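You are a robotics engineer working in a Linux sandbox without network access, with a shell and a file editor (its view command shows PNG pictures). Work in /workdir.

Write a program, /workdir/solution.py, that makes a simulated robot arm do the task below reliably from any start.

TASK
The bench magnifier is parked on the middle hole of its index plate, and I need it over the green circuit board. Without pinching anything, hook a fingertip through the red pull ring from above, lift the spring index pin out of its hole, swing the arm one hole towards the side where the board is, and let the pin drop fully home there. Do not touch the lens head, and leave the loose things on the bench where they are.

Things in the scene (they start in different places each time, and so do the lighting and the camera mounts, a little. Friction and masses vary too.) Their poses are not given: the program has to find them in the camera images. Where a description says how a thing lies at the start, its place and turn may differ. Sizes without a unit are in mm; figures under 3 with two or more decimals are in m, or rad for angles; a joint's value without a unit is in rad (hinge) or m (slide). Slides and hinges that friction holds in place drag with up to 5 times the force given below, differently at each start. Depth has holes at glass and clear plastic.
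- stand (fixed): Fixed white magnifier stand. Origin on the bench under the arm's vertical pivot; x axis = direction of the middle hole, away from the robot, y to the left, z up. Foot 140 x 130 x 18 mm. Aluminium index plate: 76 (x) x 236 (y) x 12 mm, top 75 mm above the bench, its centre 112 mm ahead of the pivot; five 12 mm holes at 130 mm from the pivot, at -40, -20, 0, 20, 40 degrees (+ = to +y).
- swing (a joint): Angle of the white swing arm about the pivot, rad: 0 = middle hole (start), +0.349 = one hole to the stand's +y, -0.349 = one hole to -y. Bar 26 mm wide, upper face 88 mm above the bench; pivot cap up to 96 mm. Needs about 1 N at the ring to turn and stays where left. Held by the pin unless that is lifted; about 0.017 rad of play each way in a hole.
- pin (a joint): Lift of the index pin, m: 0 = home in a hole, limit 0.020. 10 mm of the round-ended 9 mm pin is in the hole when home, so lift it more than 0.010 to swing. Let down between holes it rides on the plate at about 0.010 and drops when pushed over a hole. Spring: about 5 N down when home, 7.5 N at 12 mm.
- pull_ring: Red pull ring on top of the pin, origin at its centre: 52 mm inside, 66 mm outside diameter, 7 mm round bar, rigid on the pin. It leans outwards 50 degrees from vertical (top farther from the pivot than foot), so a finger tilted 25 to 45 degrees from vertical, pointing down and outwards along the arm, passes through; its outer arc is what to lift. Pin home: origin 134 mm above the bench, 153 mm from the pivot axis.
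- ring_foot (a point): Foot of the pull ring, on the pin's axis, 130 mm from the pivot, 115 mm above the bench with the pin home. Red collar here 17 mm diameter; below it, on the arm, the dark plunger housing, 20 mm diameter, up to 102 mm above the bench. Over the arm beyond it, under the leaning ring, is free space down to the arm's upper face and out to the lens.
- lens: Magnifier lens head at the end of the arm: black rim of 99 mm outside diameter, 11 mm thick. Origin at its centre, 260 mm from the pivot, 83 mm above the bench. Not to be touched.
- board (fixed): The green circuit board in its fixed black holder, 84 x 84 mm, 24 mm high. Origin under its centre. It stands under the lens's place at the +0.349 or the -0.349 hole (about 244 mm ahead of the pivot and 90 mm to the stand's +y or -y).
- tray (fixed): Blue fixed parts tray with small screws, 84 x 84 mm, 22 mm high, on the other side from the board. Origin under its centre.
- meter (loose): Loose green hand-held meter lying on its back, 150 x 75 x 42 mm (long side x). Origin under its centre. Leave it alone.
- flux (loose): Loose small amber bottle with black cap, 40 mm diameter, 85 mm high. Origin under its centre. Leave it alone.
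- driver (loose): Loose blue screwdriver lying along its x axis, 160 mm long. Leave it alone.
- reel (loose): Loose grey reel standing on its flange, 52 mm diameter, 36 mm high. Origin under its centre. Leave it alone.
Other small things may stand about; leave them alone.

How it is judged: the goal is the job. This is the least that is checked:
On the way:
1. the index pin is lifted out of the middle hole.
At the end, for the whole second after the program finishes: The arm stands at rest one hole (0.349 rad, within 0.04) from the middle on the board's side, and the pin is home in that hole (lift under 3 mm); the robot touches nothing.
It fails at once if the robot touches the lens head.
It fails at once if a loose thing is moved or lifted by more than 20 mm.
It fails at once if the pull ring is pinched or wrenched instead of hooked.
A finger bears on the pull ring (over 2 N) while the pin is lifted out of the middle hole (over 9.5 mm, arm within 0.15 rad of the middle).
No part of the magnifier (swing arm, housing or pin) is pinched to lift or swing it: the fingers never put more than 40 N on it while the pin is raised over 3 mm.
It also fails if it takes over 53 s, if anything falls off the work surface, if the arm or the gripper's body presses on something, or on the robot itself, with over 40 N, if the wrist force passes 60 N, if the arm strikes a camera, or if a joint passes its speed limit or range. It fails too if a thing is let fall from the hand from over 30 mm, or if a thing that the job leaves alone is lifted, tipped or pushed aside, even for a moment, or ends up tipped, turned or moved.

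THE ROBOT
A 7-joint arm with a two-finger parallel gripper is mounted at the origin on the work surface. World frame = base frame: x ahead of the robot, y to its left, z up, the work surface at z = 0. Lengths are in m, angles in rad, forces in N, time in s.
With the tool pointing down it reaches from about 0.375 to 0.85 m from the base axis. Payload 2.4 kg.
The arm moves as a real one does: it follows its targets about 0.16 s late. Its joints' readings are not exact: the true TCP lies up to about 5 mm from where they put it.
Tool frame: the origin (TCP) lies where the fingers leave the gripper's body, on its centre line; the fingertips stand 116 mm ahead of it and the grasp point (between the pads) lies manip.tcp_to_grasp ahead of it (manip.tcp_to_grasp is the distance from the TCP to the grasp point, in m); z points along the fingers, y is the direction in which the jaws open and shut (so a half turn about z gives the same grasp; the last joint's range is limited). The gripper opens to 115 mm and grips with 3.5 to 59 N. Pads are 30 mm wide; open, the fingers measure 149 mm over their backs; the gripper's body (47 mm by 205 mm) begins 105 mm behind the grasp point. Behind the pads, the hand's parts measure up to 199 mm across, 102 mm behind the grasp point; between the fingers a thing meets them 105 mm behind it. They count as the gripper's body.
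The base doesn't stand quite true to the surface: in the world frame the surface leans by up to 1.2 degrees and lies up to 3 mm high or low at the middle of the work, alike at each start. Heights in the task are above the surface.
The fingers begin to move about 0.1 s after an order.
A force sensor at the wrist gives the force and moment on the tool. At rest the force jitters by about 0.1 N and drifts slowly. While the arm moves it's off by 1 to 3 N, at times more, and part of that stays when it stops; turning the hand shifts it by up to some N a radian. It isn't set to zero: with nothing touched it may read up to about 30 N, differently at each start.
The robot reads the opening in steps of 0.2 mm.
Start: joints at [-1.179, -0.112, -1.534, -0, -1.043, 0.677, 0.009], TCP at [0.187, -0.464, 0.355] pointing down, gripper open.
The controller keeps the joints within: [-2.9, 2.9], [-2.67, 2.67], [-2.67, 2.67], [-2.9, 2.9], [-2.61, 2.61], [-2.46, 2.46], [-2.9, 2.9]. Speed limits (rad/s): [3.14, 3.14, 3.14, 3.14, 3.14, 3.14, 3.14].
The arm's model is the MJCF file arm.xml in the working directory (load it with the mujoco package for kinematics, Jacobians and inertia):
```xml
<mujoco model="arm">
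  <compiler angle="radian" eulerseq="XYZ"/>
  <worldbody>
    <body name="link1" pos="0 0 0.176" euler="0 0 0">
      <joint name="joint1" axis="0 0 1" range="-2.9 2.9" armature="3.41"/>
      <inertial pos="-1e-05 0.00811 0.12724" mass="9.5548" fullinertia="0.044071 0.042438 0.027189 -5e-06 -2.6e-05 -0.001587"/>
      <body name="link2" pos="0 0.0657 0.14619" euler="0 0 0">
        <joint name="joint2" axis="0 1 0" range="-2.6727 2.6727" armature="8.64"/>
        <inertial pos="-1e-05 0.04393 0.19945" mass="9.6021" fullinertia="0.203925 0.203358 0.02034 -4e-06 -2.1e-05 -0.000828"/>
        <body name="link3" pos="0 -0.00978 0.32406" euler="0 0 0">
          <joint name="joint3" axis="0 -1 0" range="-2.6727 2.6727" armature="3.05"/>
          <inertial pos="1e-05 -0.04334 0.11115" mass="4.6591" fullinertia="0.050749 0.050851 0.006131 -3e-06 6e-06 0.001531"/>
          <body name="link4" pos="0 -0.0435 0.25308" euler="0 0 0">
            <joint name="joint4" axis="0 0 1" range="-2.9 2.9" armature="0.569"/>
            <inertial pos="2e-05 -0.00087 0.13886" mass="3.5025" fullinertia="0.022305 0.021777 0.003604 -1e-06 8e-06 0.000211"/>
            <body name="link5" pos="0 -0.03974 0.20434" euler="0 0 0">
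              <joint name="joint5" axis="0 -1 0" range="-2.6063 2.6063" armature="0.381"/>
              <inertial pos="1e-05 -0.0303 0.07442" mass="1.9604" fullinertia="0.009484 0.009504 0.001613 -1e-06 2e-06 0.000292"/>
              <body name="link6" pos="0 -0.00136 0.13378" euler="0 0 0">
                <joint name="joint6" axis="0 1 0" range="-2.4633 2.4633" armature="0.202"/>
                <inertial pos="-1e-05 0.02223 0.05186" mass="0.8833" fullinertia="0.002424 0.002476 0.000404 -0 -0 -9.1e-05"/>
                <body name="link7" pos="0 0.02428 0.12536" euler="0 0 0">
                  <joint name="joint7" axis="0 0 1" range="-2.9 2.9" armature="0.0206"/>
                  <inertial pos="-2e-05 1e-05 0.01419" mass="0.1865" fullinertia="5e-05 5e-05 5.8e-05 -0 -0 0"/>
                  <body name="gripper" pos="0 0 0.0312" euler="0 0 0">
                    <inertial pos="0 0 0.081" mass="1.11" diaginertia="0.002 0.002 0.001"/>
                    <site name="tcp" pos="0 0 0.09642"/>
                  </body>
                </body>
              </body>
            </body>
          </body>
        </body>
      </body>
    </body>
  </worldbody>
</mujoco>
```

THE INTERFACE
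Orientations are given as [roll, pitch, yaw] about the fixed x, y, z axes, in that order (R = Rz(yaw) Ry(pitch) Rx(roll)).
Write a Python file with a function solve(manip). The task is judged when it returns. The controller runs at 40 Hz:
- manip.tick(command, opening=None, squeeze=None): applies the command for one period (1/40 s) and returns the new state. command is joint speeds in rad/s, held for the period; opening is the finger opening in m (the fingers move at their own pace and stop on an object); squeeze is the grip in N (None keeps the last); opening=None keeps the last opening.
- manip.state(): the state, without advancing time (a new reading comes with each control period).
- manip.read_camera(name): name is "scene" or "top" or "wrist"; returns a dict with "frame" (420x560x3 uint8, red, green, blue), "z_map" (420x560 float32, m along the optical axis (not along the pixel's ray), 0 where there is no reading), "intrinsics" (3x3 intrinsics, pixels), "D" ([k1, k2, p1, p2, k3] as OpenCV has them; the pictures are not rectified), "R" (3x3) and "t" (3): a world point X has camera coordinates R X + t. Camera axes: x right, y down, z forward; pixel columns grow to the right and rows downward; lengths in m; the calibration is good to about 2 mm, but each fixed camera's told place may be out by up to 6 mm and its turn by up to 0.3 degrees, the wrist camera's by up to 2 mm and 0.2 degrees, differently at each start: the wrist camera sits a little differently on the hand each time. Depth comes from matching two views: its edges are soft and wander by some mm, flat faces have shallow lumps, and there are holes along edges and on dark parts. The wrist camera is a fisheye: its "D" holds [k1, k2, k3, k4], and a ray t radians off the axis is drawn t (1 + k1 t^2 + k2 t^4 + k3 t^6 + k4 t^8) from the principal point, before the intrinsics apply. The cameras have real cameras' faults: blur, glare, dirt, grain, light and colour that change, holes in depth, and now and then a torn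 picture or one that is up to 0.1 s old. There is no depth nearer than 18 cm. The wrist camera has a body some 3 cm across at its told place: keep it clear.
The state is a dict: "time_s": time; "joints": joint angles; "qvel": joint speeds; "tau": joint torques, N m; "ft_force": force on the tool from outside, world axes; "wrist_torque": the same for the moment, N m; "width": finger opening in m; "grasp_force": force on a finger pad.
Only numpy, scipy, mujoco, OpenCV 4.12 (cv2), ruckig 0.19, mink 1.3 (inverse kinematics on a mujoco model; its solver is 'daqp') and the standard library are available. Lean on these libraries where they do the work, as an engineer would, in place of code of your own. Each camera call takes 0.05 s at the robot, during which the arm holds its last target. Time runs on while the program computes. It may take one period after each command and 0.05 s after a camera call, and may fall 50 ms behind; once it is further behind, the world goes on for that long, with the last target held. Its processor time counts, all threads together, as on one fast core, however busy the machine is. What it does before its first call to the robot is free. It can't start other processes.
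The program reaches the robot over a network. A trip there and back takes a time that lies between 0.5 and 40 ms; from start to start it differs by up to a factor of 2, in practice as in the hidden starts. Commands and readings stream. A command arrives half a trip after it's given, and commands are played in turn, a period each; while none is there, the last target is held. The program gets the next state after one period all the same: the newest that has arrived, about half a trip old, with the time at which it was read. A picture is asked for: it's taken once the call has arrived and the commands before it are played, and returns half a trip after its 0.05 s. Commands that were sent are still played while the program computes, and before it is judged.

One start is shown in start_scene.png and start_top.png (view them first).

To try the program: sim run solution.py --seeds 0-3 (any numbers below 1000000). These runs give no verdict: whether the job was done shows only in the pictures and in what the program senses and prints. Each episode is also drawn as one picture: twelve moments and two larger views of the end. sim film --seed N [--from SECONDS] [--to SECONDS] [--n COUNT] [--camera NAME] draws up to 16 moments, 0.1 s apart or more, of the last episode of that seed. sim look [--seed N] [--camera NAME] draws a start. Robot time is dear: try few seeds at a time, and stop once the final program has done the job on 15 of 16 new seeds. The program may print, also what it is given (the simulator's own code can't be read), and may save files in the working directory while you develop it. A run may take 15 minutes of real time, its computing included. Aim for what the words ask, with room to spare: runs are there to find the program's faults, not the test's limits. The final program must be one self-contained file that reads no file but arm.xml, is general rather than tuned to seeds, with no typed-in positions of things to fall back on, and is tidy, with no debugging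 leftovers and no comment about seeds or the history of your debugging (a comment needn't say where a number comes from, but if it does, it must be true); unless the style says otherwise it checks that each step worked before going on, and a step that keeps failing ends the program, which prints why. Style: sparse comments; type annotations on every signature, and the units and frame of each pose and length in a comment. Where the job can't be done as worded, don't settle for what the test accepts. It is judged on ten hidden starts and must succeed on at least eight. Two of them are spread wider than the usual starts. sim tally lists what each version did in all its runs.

View /workdir/start_scene.png

View /workdir/start_top.png

```bash
cd /workdir; ls -la; cat arm.xml | head -5; sim --help; sim run --help; sim film --help; sim look --help; nproc; python -V
```

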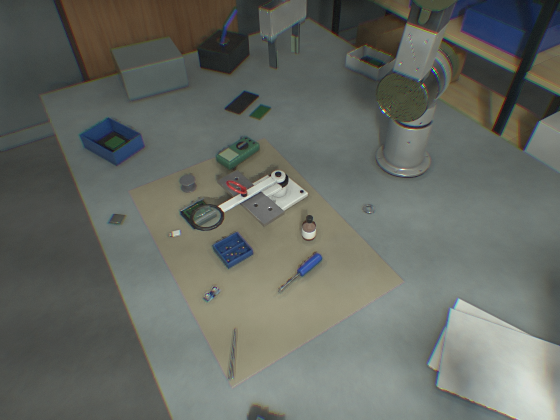

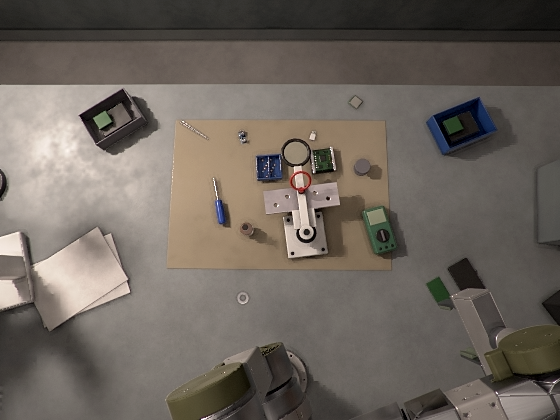

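```text
total 600
drwxr-xr-x  3 agent agent   4096 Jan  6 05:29 .
drwxr-xr-x 23 root  root    4096 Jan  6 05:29 ..
-rw-r--r--  1 agent agent   2429 Jan  1  1970 arm.xml
drwxr-xr-x  2 agent agent   4096 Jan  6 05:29 pics
-rw-r--r--  1 agent agent 296082 Jan  1  1970 start_scene.png
-rw-r--r--  1 agent agent 298738 Jan  1  1970 start_top.png
<mujoco model="arm">
  <compiler angle="radian" eulerseq="XYZ"/>
  <worldbody>
    <body name="link1" pos="0 0 0.176" euler="0 0 0">
      <joint name="joint1" axis="0 0 1" range="-2.9 2.9" armature="3.41"/>
usage: sim [-h] {run,look,film,tally} ...

positional arguments:
  {run,look,film,tally}

options:
  -h, --help            show this help message and exit
usage: sim run [-h] [--seeds SEEDS] [--film] program

positional arguments:
  program

options:
  -h, --help     show this help message and exit
  --seeds SEEDS
  --film
usage: sim film [-h] [--seed SEED] [--from START] [--to STOP] [--n N]
                [--camera CAMERA]

options:
  -h, --help       show this help message and exit
  --seed SEED
  --from START
  --to STOP
  --n N
  --camera CAMERA
usage: sim look [-h] [--seed SEED] [--camera CAMERA]

options:
  -h, --help       show this help message and exit
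  --seed SEED
  --camera CAMERA
4
Python 3.13.15
```

```bash
cd /workdir; ls pics; sim look --seed 1 --camera wrist; sim look --seed 1 --camera top; sim look --seed 2 --camera top;  sim look --seed 3; ls pics; sim tally; python -c "import matplotlib; print(matplotlib.__version__)"; pip list 2>/dev/null
```

```text
picture: /workdir/pics/look_1.png
picture: /workdir/pics/look_2.png
picture: /workdir/pics/look_3.png
picture: /workdir/pics/look_4.png
look_1.png
look_2.png
look_3.png
look_4.png
no runs yet
Traceback (most recent call last):
  File "<string>", line 1, in <module>
    import matplotlib; print(matplotlib.__version__)
    ^^^^^^^^^^^^^^^^^
ModuleNotFoundError: No module named 'matplotlib'
```

View /workdir/pics/look_1.png

View /workdir/pics/look_2.png

View /workdir/pics/look_3.png

View /workdir/pics/look_4.png

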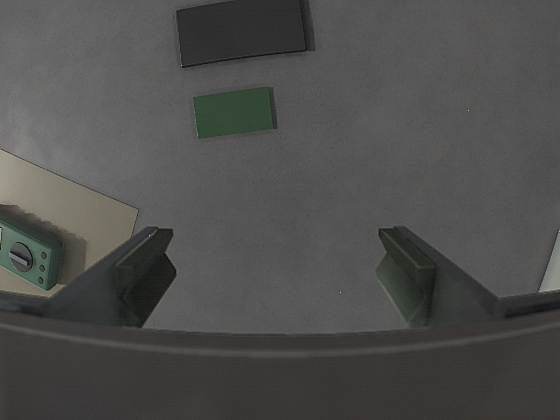

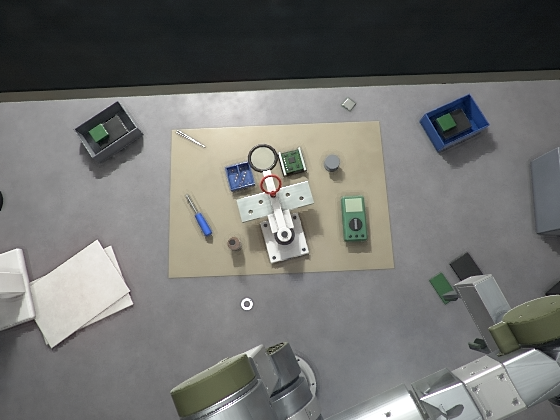

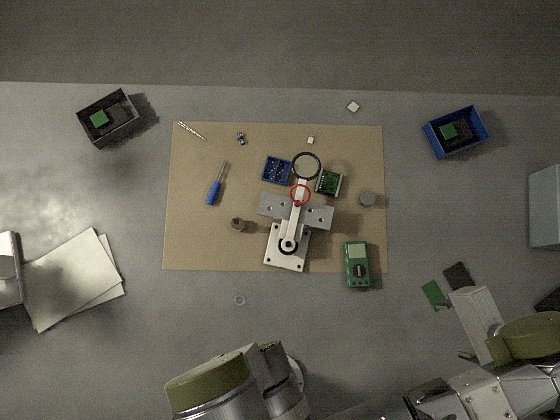

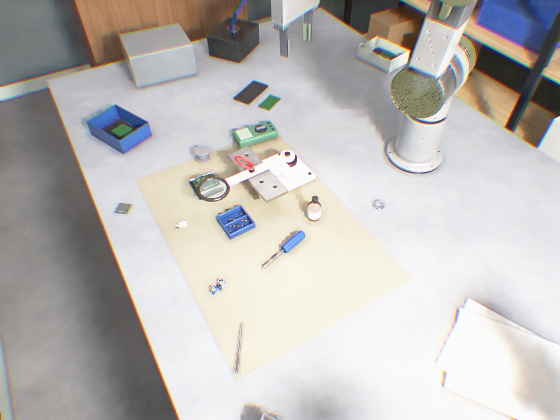

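```bash
mkdir -p /workdir/dev /workdir/data; cd /workdir; cat > dev/probe.py <<'E'
import numpy as np, pickle
def solve(manip):
    out={'s':manip.state(),'g':manip.tcp_to_grasp}
    print(out, [a for a in dir(manip) if not a.startswith('_')])
    for n in ('scene','top','wrist'): out[n]=manip.read_camera(n)
    for w in (0.06,0.0):
        for i in range(50): s=manip.tick(np.zeros(7),opening=w)
        out['w%g'%w]=manip.read_camera('wrist'); print(s)
    pickle.dump(out,open('data/probe.pkl','wb'))
E
sim run dev/probe.py --seeds 0; python - <<'E'
import pickle,numpy as np,mujoco,cv2
np.set_printoptions(precision=4,suppress=True)
o=pickle.load(open('data/probe.pkl','rb'))
m=mujoco.MjModel.from_xml_path('arm.xml');d=mujoco.MjData(m);d.qpos[:]=o['s']['joints'];mujoco.mj_kinematics(m,d)
p=d.site_xpos[0];R=d.site_xmat[0].reshape(3,3);print(p,R)
for n in ('scene','top','wrist'):
    c=o[n];print(n,c['intrinsics'],c['D'],c['R'],-c['R'].T@c['t'],c.keys())
c=o['wrist'];print(R.T@(-c['R'].T@c['t']-p),R.T@c['R'].T)
im=np.hstack([o['w0.06']['frame'],o['w0']['frame']])
z=np.hstack([cv2.applyColorMap(np.clip((o[k]['z_map']-a)/b*255,0,255).astype('u1'),cv2.COLORMAP_TURBO) for k,a,b in (('top',0.9,0.5),('wrist',0.1,0.5))])
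cv2.imwrite('pics/a.png',np.vstack([im[...,::-1],z]))
E
```

```text
seed 0: ran (4.14 s)
  peaks (forces smoothed over 0.04 s; joint_speed as a share of its limit): {'wrist_N': 0.17, 'joint_speed': 0.0}
  printed:
    {'s': {'time_s': 0.0, 'joints': array([-1.17911701, -0.10633613, -1.53369774,  0.00155011, -1.0456543 ,
            0.67677394,  0.00884278]), 'qvel': array([-2.86844817e-03,  4.18697588e-06,  7.70240864e-04, -1.28929378e-03,
            3.67496833e-04,  4.41407527e-04,  2.17086657e-04]), 'tau': array([-6.14315824e-01, -3.42569046e+01,  4.84484457e+01, -1.89024718e+00,
            2.80885446e+00,  8.79162927e-02,  1.51345473e-02]), 'ft_force': array([  5.29084306,  10.17932165, -17.0510216 ]), 'wrist_torque': array([ 0.35728201, -0.34907061, -0.1006147 ]), 'grasp_force': 0.0, 'width': 0.115412}, 'g': 0.1049} ['PlanningError', 'read_camera', 'state', 'tcp_to_grasp', 'tick']
    {'time_s': 1.45, 'joints': array([-1.17908199, -0.10630515, -1.53361375,  0.00160891, -1.04564512,
            0.67684401,  0.00879286]), 'qvel': array([ 0.00023535, -0.00192253,  0.00061316, -0.00022115,  0.00016697,
            0.00032846,  0.00099771]), 'tau': array([-6.11401912e-01, -3.42405377e+01,  4.85405392e+01, -1.90869510e+00,
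            2.82104453e+00,  1.00281207e-01, -1.36574105e-02]), 'ft_force': array([  5.33421528,  10.12197594, -17.09682346]), 'wrist_torque': array([ 0.35816291, -0.35765688, -0.09857459]), 'grasp_force': 0.0, 'width': 0.060024}
    {'time_s': 2.7667, 'joints': array([-1.17902536, -0.10632224, -1.533585  ,  0.00160417, -1.04565951,
            0.67682131,  0.00880302]), 'qvel': array([ 4.92879273e-04,  1.01543338e-03,  1.57755785e-04, -7.08312338e-04,
           -4.31340223e-05, -6.79680388e-04,  1.03768711e-03]), 'tau': array([-5.88482984e-01, -3.42672702e+01,  4.85292355e+01, -1.91392498e+00,
            2.81865413e+00,  7.52223510e-02, -8.46632705e-03]), 'ft_force': array([  5.56786468,  10.38334756, -17.23999783]), 'wrist_torque': array([ 0.37777774, -0.36022219, -0.10692885]), 'grasp_force': 0.0, 'width': 0.000488}
seed 0 drawn, picture: /workdir/pics/film_1_0.png
1 run
[ 0.187  -0.4628  0.3518] [[-0.3738  0.9275 -0.0017]
 [ 0.9275  0.3738  0.0082]
 [ 0.0082  0.0015 -1.    ]]
scene [[428.3912   0.     276.7963]
 [  0.     428.3912 189.9787]
 [  0.       0.       1.    ]] [0. 0. 0. 0. 0.] [[-0.8704  0.4923 -0.009 ]
 [ 0.3675  0.6374 -0.6773]
 [-0.3277 -0.5928 -0.7356]] [0.9162 0.7279 1.0058] dict_keys(['frame', 'z_map', 'intrinsics', 'D', 'R', 't'])
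top [[378.0992   0.     283.5717]
 [  0.     377.6208 209.7508]
 [  0.       0.       1.    ]] [-0.0562  0.0644  0.0006  0.0008 -0.0208] [[-0.0073 -1.     -0.0009]
 [-0.9766  0.0073 -0.215 ]
 [ 0.215  -0.0007 -0.9766]] [ 0.2813 -0.0222  1.2198] dict_keys(['frame', 'z_map', 'intrinsics', 'D', 'R', 't'])
wrist [[366.8875   0.     279.5   ]
 [  0.     366.625  209.5   ]
 [  0.       0.       1.    ]] [-0.012  0.     0.     0.   ] [[-0.928  -0.3727 -0.0015]
 [-0.3638  0.905   0.2206]
 [-0.0809  0.2053 -0.9754]] [ 0.2093 -0.5249  0.4288] dict_keys(['frame', 'z_map', 'intrinsics', 'D', 'R', 't'])
[-0.0652 -0.0024 -0.0775] [[ 0.0012  0.9771  0.2126]
 [-1.      0.0012  0.0003]
 [ 0.     -0.2126  0.9771]]
```

View /workdir/pics/a.png

View /workdir/pics/film_1_0.png

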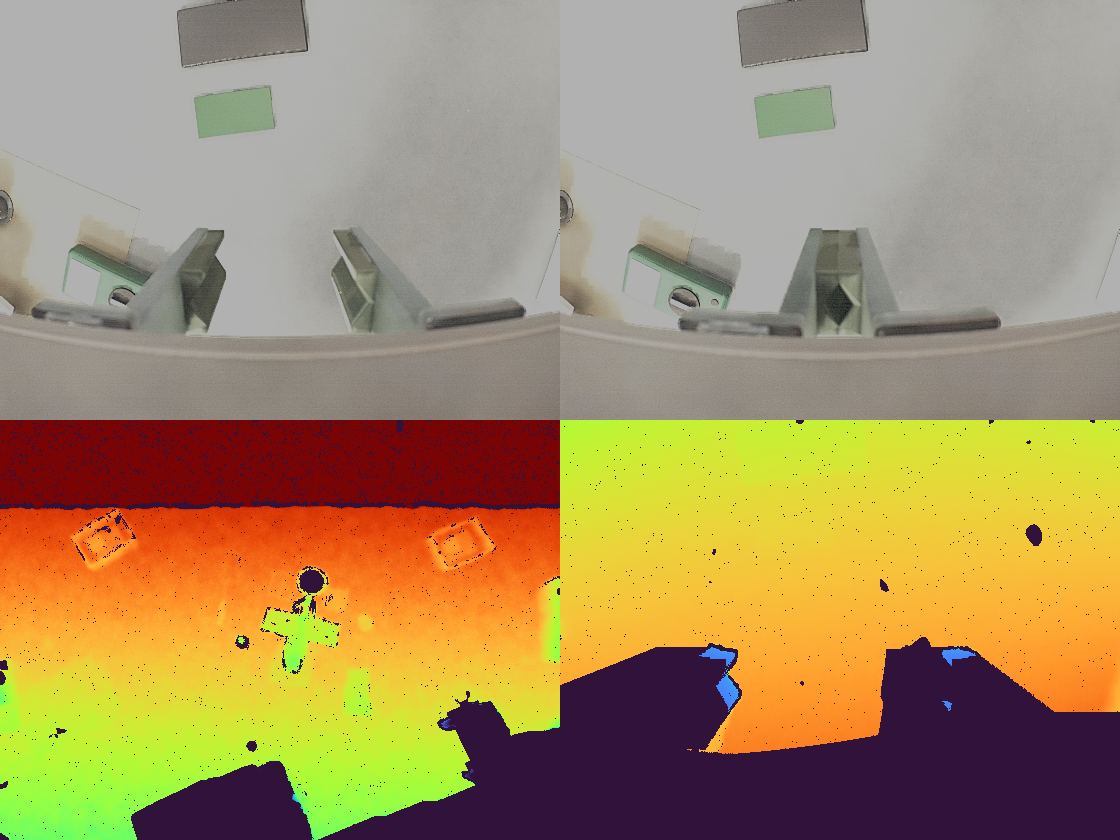

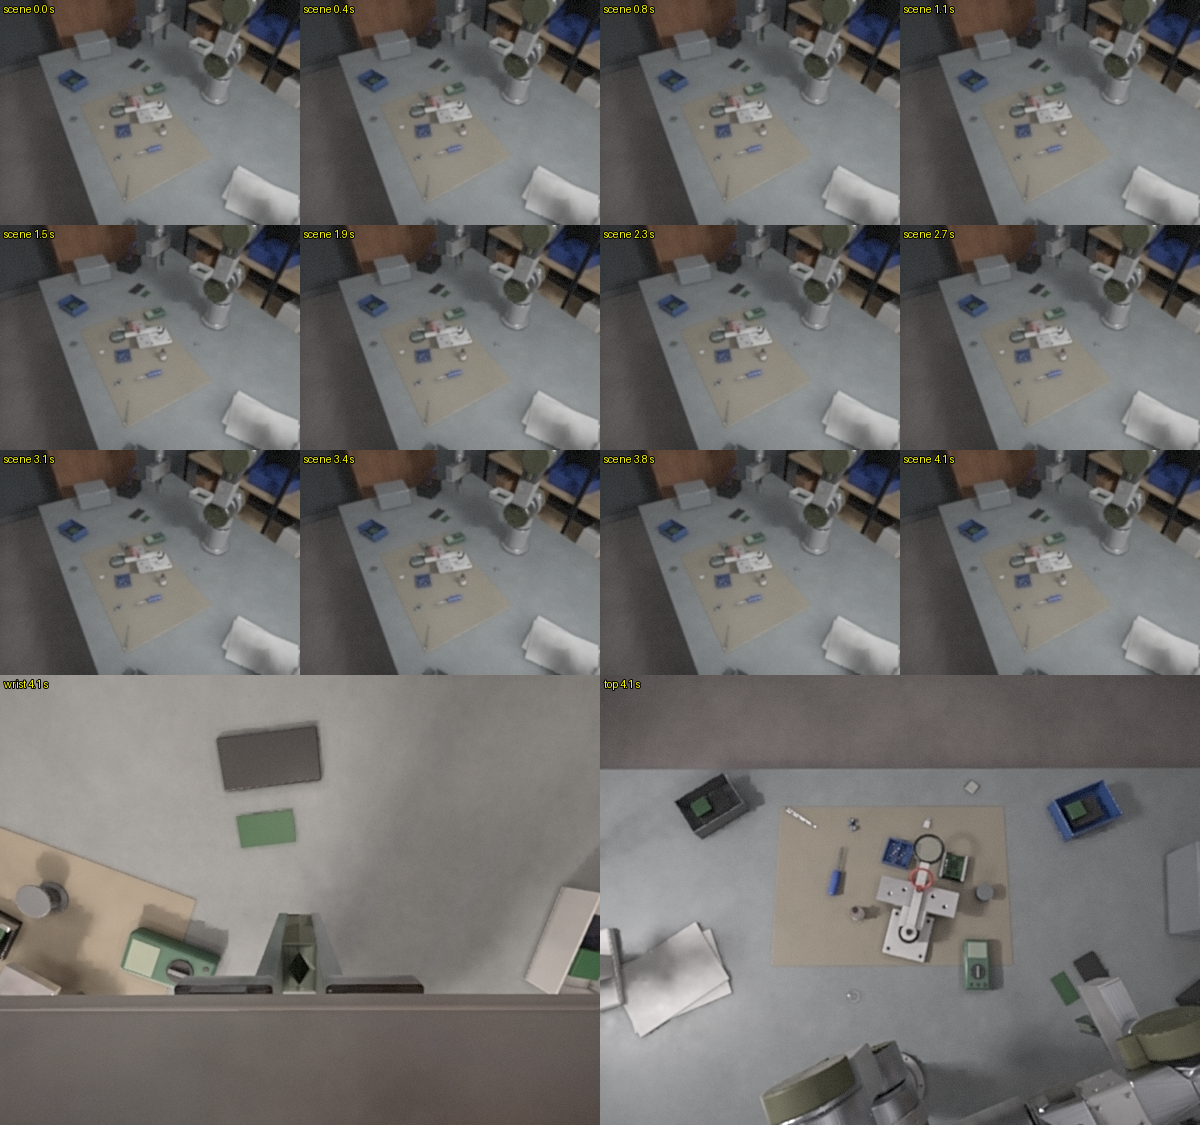

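```bash
cd /workdir; python - <<'E'
import pickle,numpy as np,cv2
o=pickle.load(open('data/probe.pkl','rb'))
ims=[]
for k,x in (('wrist',60),('w0.06',120),('w0',210),('wrist',360)):
    ims.append(cv2.resize(o[k]['frame'][215:345,x:x+140,::-1],None,fx=4.5,fy=4.5,interpolation=cv2.INTER_CUBIC))
cv2.imwrite('pics/a.png',np.vstack([np.hstack(ims[:2]),np.hstack(ims[2:])]))
cv2.imwrite('pics/b.png',np.hstack([cv2.resize(o['top']['frame'][130:290,220:380,::-1],None,fx=4,fy=4,interpolation=cv2.INTER_CUBIC),cv2.resize(o['scene']['frame'][120:280,160:320,::-1],None,fx=4,fy=4,interpolation=cv2.INTER_CUBIC)]))
E
```

View /workdir/pics/a.png

View /workdir/pics/b.png

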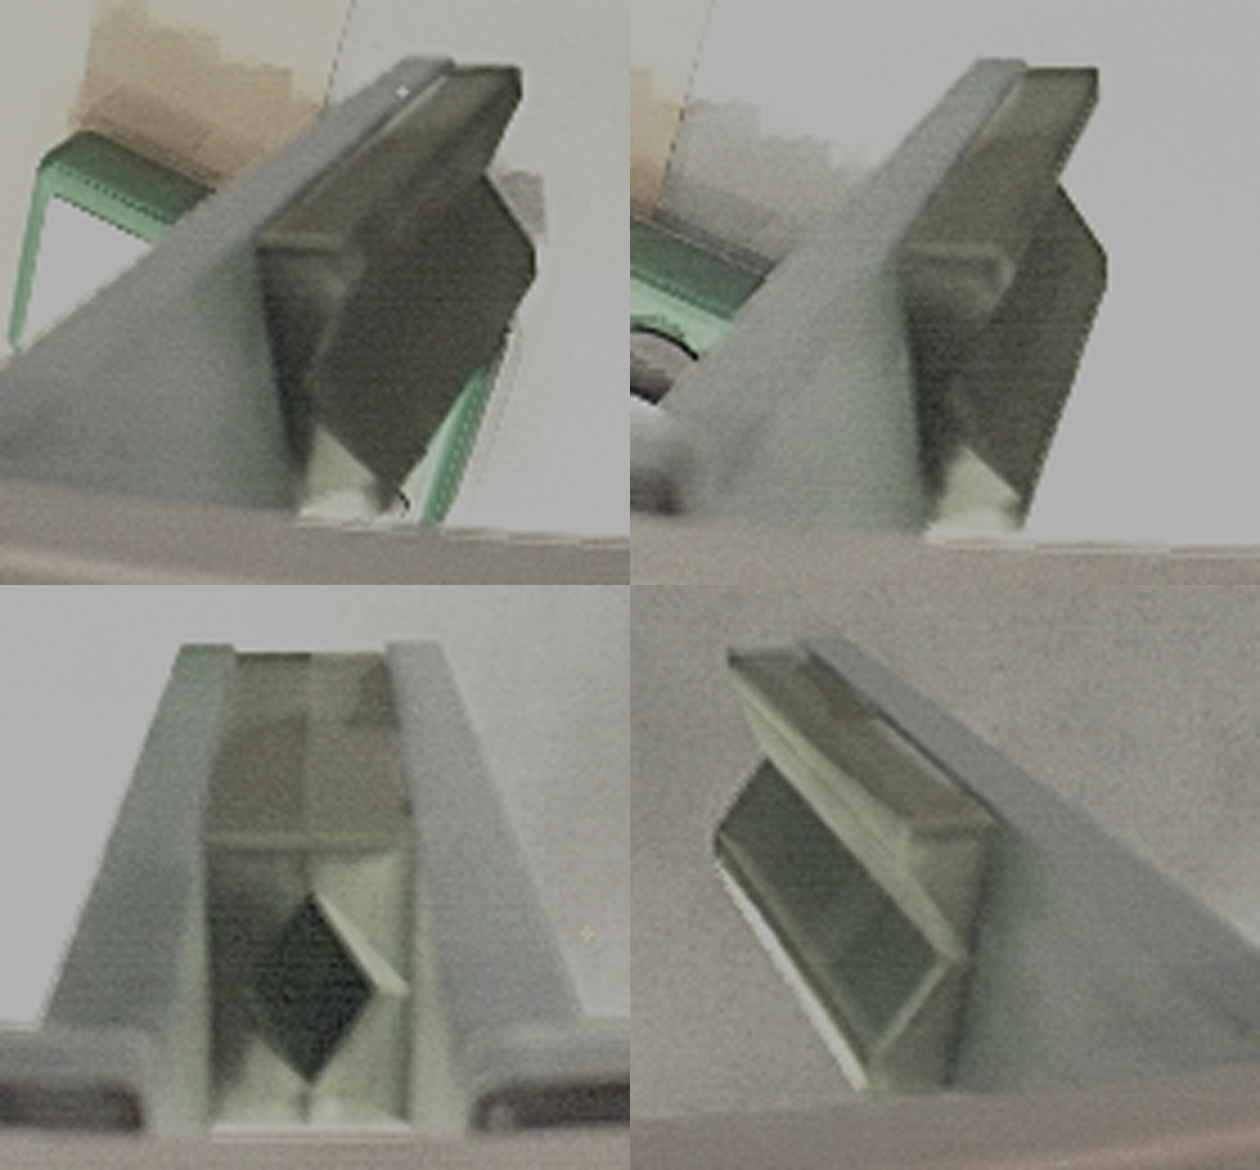

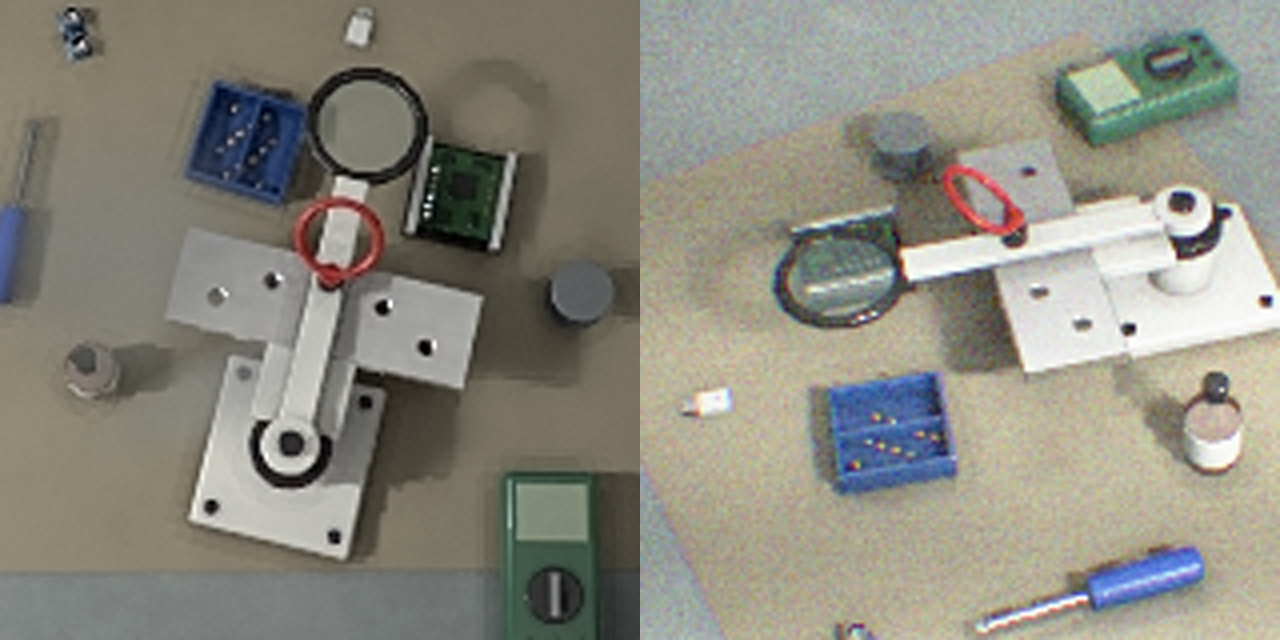

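```bash
cd /workdir; cat > solution.py <<'E'
"""Index the bench magnifier one hole towards the circuit board by its pull ring.

Lengths are in m, angles in rad, forces in N. Poses are 4x4 matrices.
Frames: world = robot base; stand = on the bench under the pivot, x to the middle hole, z up;
arm = stand frame turned by the swing; tool = TCP, z along the fingers, y along the jaws.
"""
from __future__ import annotations

from dataclasses import dataclass
from typing import Any, Callable

import cv2
import mink
import mujoco
import numpy as np
from ruckig import InputParameter, Ruckig, Trajectory
from scipy.ndimage import map_coordinates
from scipy.optimize import least_squares
from scipy.spatial.transform import Rotation

Array = np.ndarray

PERIOD = 1 / 40  # s

# The magnifier: m, arm frame, pin home.
HOLE_STEP = 0.349  # rad
RING_CENTRE = np.array([0.153, 0.0, 0.134])
RING_RADIUS = 0.0295  # to the middle of the bar
RING_BAR = 0.007
RING_LEAN = np.radians(50)
RING_UP = np.array([np.sin(RING_LEAN), 0.0, np.cos(RING_LEAN)])  # unit, from foot to outer arc
BOARD_CENTRE = np.array([0.244, 0.090, 0.022])  # m, stand frame, mirrored in y for the other side

# The hand: m, tool frame.
OPENING = 0.115
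PAD_TIP = np.array([0.0, -OPENING / 2, 0.116])  # middle of the hooking pad's front edge
FINGER_TILT = np.radians(42)  # from vertical


class StepFailed(Exception):
    pass


def pose(rotation: Array, origin: Array) -> Array:
    out = np.eye(4)
    out[:3, :3], out[:3, 3] = rotation, origin
    return out


def turn(angle: float) -> Array:
    """Pose turned by angle (rad) about z."""
    return pose(Rotation.from_euler("z", angle).as_matrix(), np.zeros(3))


def transform(frame: Array, points: Array) -> Array:
    """Points (m) of a frame, expressed in its parent."""
    return points @ frame[:3, :3].T + frame[:3, 3]


@dataclass
class View:
    rgb: Array
    depth: Array  # m along the optical axis
    matrix: Array
    distortion: Array
    from_world: Array  # pose of the world in the camera frame, m
    fisheye: bool

    def project(self, points: Array) -> Array:
        """Pixels (column, row) of world points (m)."""
        local = transform(self.from_world, points).reshape(-1, 1, 3)
        model = cv2.fisheye if self.fisheye else cv2
        pixels, _ = model.projectPoints(local, np.zeros(3), np.zeros(3), self.matrix, self.distortion)
        return pixels.reshape(*points.shape[:-1], 2)

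    def cloud(self) -> Array:
        """World points (m) of all pixels that have depth."""
        rows, columns = np.nonzero(self.depth > 0)
        pixels = np.stack([columns, rows], axis=-1).astype(float).reshape(-1, 1, 2)
        model = cv2.fisheye if self.fisheye else cv2
        rays = model.undistortPoints(pixels, self.matrix, self.distortion).reshape(-1, 2)
        local = np.column_stack([rays, np.ones(len(rays))]) * self.depth[rows, columns, None]
        return transform(np.linalg.inv(self.from_world), local)

    def colours(self, pixels: Array) -> Array:
        """Interpolated RGB at the pixels; NaN outside the picture."""
        where = [pixels[..., 1], pixels[..., 0]]
        return np.stack([map_coordinates(self.rgb[..., c], where, order=1, cval=np.nan) for c in range(3)], axis=-1)


def make_view(shot: dict[str, Array], name: str) -> View:
    return View(cv2.GaussianBlur(shot["frame"].astype(np.float32), (0, 0), 0.8), shot["z_map"],
                np.array(shot["intrinsics"], float), np.array(shot["D"], float),
                pose(shot["R"], shot["t"]), name == "wrist")


def fit_bench(cloud: Array) -> Array:
    """Pose (world, m) of a frame that lies on the bench, under the robot's base."""
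    points = cloud[(np.abs(cloud[:, 2]) < 0.04) & (np.hypot(cloud[:, 0] - 0.55, cloud[:, 1]) < 0.4)][::5]
    if len(points) < 500:
        raise StepFailed("the camera shows too little of the bench")
    design = np.column_stack([points[:, :2], np.ones(len(points))])
    keep = np.ones(len(points), bool)
    for band in (0.015, 0.008, 0.005, 0.004):
        plane = np.linalg.lstsq(design[keep], points[keep, 2], rcond=None)[0]
        keep = np.abs(design @ plane - points[:, 2]) < band
    return pose(Rotation.from_rotvec([plane[1], -plane[0], 0.0]).as_matrix(), np.array([0.0, 0.0, plane[2]]))


def stand_outline(x: Array, y: Array) -> Array:
    """Signed distance (m, inside < 0) from stand-frame x, y (m) to the raised plate and bar."""
    plate = np.maximum(np.abs(x - 0.112) - 0.038, np.abs(y) - 0.118)
    bar = np.maximum(np.abs(x - 0.105) - 0.105, np.abs(y) - 0.013)
    return np.minimum(plate, bar)
E
cat > dev/ik.py <<'E'
import sys; sys.path.insert(0,'.')
from solution import *
import time
np.set_printoptions(precision=3,suppress=True)
m=mujoco.MjModel.from_xml_path('arm.xml');cfg=mink.Configuration(m)
ft=mink.FrameTask('tcp','site',1.0,0.3);pt=mink.PostureTask(m,cost=np.array([.1,1,1,3,1,1,.1])*2e-3)
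lim=[mink.ConfigurationLimit(m)]
t=FINGER_TILT
z=np.array([np.sin(t),0,-np.cos(t)]);y=np.array([np.cos(t),0,np.sin(t)]);R=np.column_stack([np.cross(y,z),y,z]);print(R)
for px,py,yaw in ((.45,0,0),(.38,0,0),(.38,.08,-.7),(.38,-.08,.7),(.55,.1,.7),(.55,-.1,.7),(.45,0,.35)):
  for back in (0,0.08):
    S=turn(yaw);S[:2,3]=px,py
    T=S@pose(R,RING_CENTRE+z*(0.02-back)-R@PAD_TIP)
    q=np.array([0,-0.1,-1.9,0,-0.6,0.1,1.57]);pt.set_target(q);cfg.update(q);ft.set_target(mink.SE3.from_matrix(T))
    t0=time.time()
    for i in range(60): cfg.integrate_inplace(mink.solve_ik(cfg,[ft,pt],1.0,'daqp',damping=1e-3,limits=lim),1.0)
    print(px,py,yaw,back,cfg.q,np.linalg.norm(ft.compute_error(cfg)).round(5),T[:3,3],cfg.data.xpos[5],round(time.time()-t0,3))
import pickle
o=pickle.load(open('data/probe.pkl','rb'))
for n in ('top','scene'):
    t0=time.time();v=make_view(o[n],n);c=v.cloud();B=fit_bench(c);print(B,time.time()-t0)
    p=transform(np.linalg.inv(B),c);ij=np.round((p[:,:2]-[.25,-.3])/.004).astype(int);k=((ij>=0)&(ij<150)).all(1)
    H=np.full((150,150),-1.);np.maximum.at(H,(ij[k,0],ij[k,1]),p[k,2])
    im=cv2.applyColorMap(np.clip(H/.14*255+20,0,255).astype('u1'),cv2.COLORMAP_TURBO);im[H<-.5]=0
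    globals()[n]=cv2.resize(im[::-1,::-1],None,fx=4,fy=4,interpolation=0)
cv2.imwrite('pics/a.png',np.hstack([top,scene]))
E
python dev/ik.py
```

View /workdir/pics/a.png

```text
[[-0.     0.743  0.669]
 [ 1.     0.     0.   ]
 [ 0.     0.669 -0.743]]
0.45 0 0 0 [ 0.014 -0.394 -2.16  -0.015 -0.66  -0.018  1.593] 3e-05 [0.581 0.    0.244] [ 0.325 -0.023  0.533] 0.004
0.45 0 0 0.08 [ 0.016 -0.637 -2.2   -0.014 -0.799  0.047  1.592] 4e-05 [0.528 0.    0.303] [ 0.265 -0.023  0.587] 0.004
0.38 0 0 0 [ 0.018 -0.659 -2.326 -0.017 -0.784 -0.042  1.597] 5e-05 [0.511 0.    0.244] [ 0.257 -0.023  0.535] 0.004
0.38 0 0 0.08 [ 0.022 -0.913 -2.337 -0.017 -0.952  0.033  1.597] 6e-05 [0.458 0.    0.303] [ 0.196 -0.023  0.588] 0.004
0.38 0.08 -0.7 0 [ 0.365 -0.672 -2.456 -0.726 -0.319  0.757  2.9  ] 0.00095 [ 0.481 -0.005  0.244] [0.241 0.073 0.505] 0.004
0.38 0.08 -0.7 0.08 [ 0.525 -0.837 -2.438 -0.707 -0.418  0.901  2.9  ] 0.00074 [0.44  0.03  0.303] [0.197 0.094 0.551] 0.004
0.38 -0.08 0.7 0 [-0.475 -0.529 -2.254  0.726 -0.872  0.321  0.196] 0.00039 [0.481 0.005 0.244] [ 0.245 -0.145  0.506] 0.004
0.38 -0.08 0.7 0.08 [-0.637 -0.669 -2.221  0.717 -0.987  0.443  0.188] 0.00035 [ 0.44  -0.03   0.303] [ 0.196 -0.167  0.559] 0.004
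0.55 0.1 0.7 0 [ 0.064 -0.014 -1.841  0.598 -0.618  0.165  0.62 ] 0.00048 [0.651 0.185 0.244] [0.433 0.007 0.509] 0.004
0.55 0.1 0.7 0.08 [-0.008 -0.204 -1.894  0.571 -0.706  0.229  0.64 ] 0.0004 [0.61  0.15  0.303] [ 0.386 -0.024  0.564] 0.004
0.55 -0.1 0.7 0 [-0.348  0.04  -1.782  0.738 -0.741  0.296  0.226] 0.00042 [ 0.651 -0.015  0.244] [ 0.417 -0.169  0.506] 0.004
0.55 -0.1 0.7 0.08 [-0.446 -0.098 -1.794  0.714 -0.824  0.372  0.239] 0.00037 [ 0.61  -0.05   0.303] [ 0.37  -0.197  0.561] 0.004
0.45 0 0.35 0 [-0.112 -0.386 -2.154  0.453 -0.669  0.079  0.873] 0.00044 [0.574 0.045 0.244] [ 0.318 -0.059  0.516] 0.004
0.45 0 0.35 0.08 [-0.188 -0.614 -2.188  0.433 -0.799  0.157  0.893] 0.00036 [0.523 0.027 0.303] [ 0.261 -0.074  0.569] 0.004
[[ 1.    -0.    -0.023  0.   ]
 [-0.     1.    -0.003  0.   ]
 [ 0.023  0.003  1.    -0.01 ]
 [ 0.     0.     0.     1.   ]] 0.05246162414550781
[[ 1.    -0.    -0.017  0.   ]
 [-0.     1.    -0.005  0.   ]
 [ 0.017  0.005  1.    -0.005]
 [ 0.     0.     0.     1.   ]] 0.035980939865112305
```

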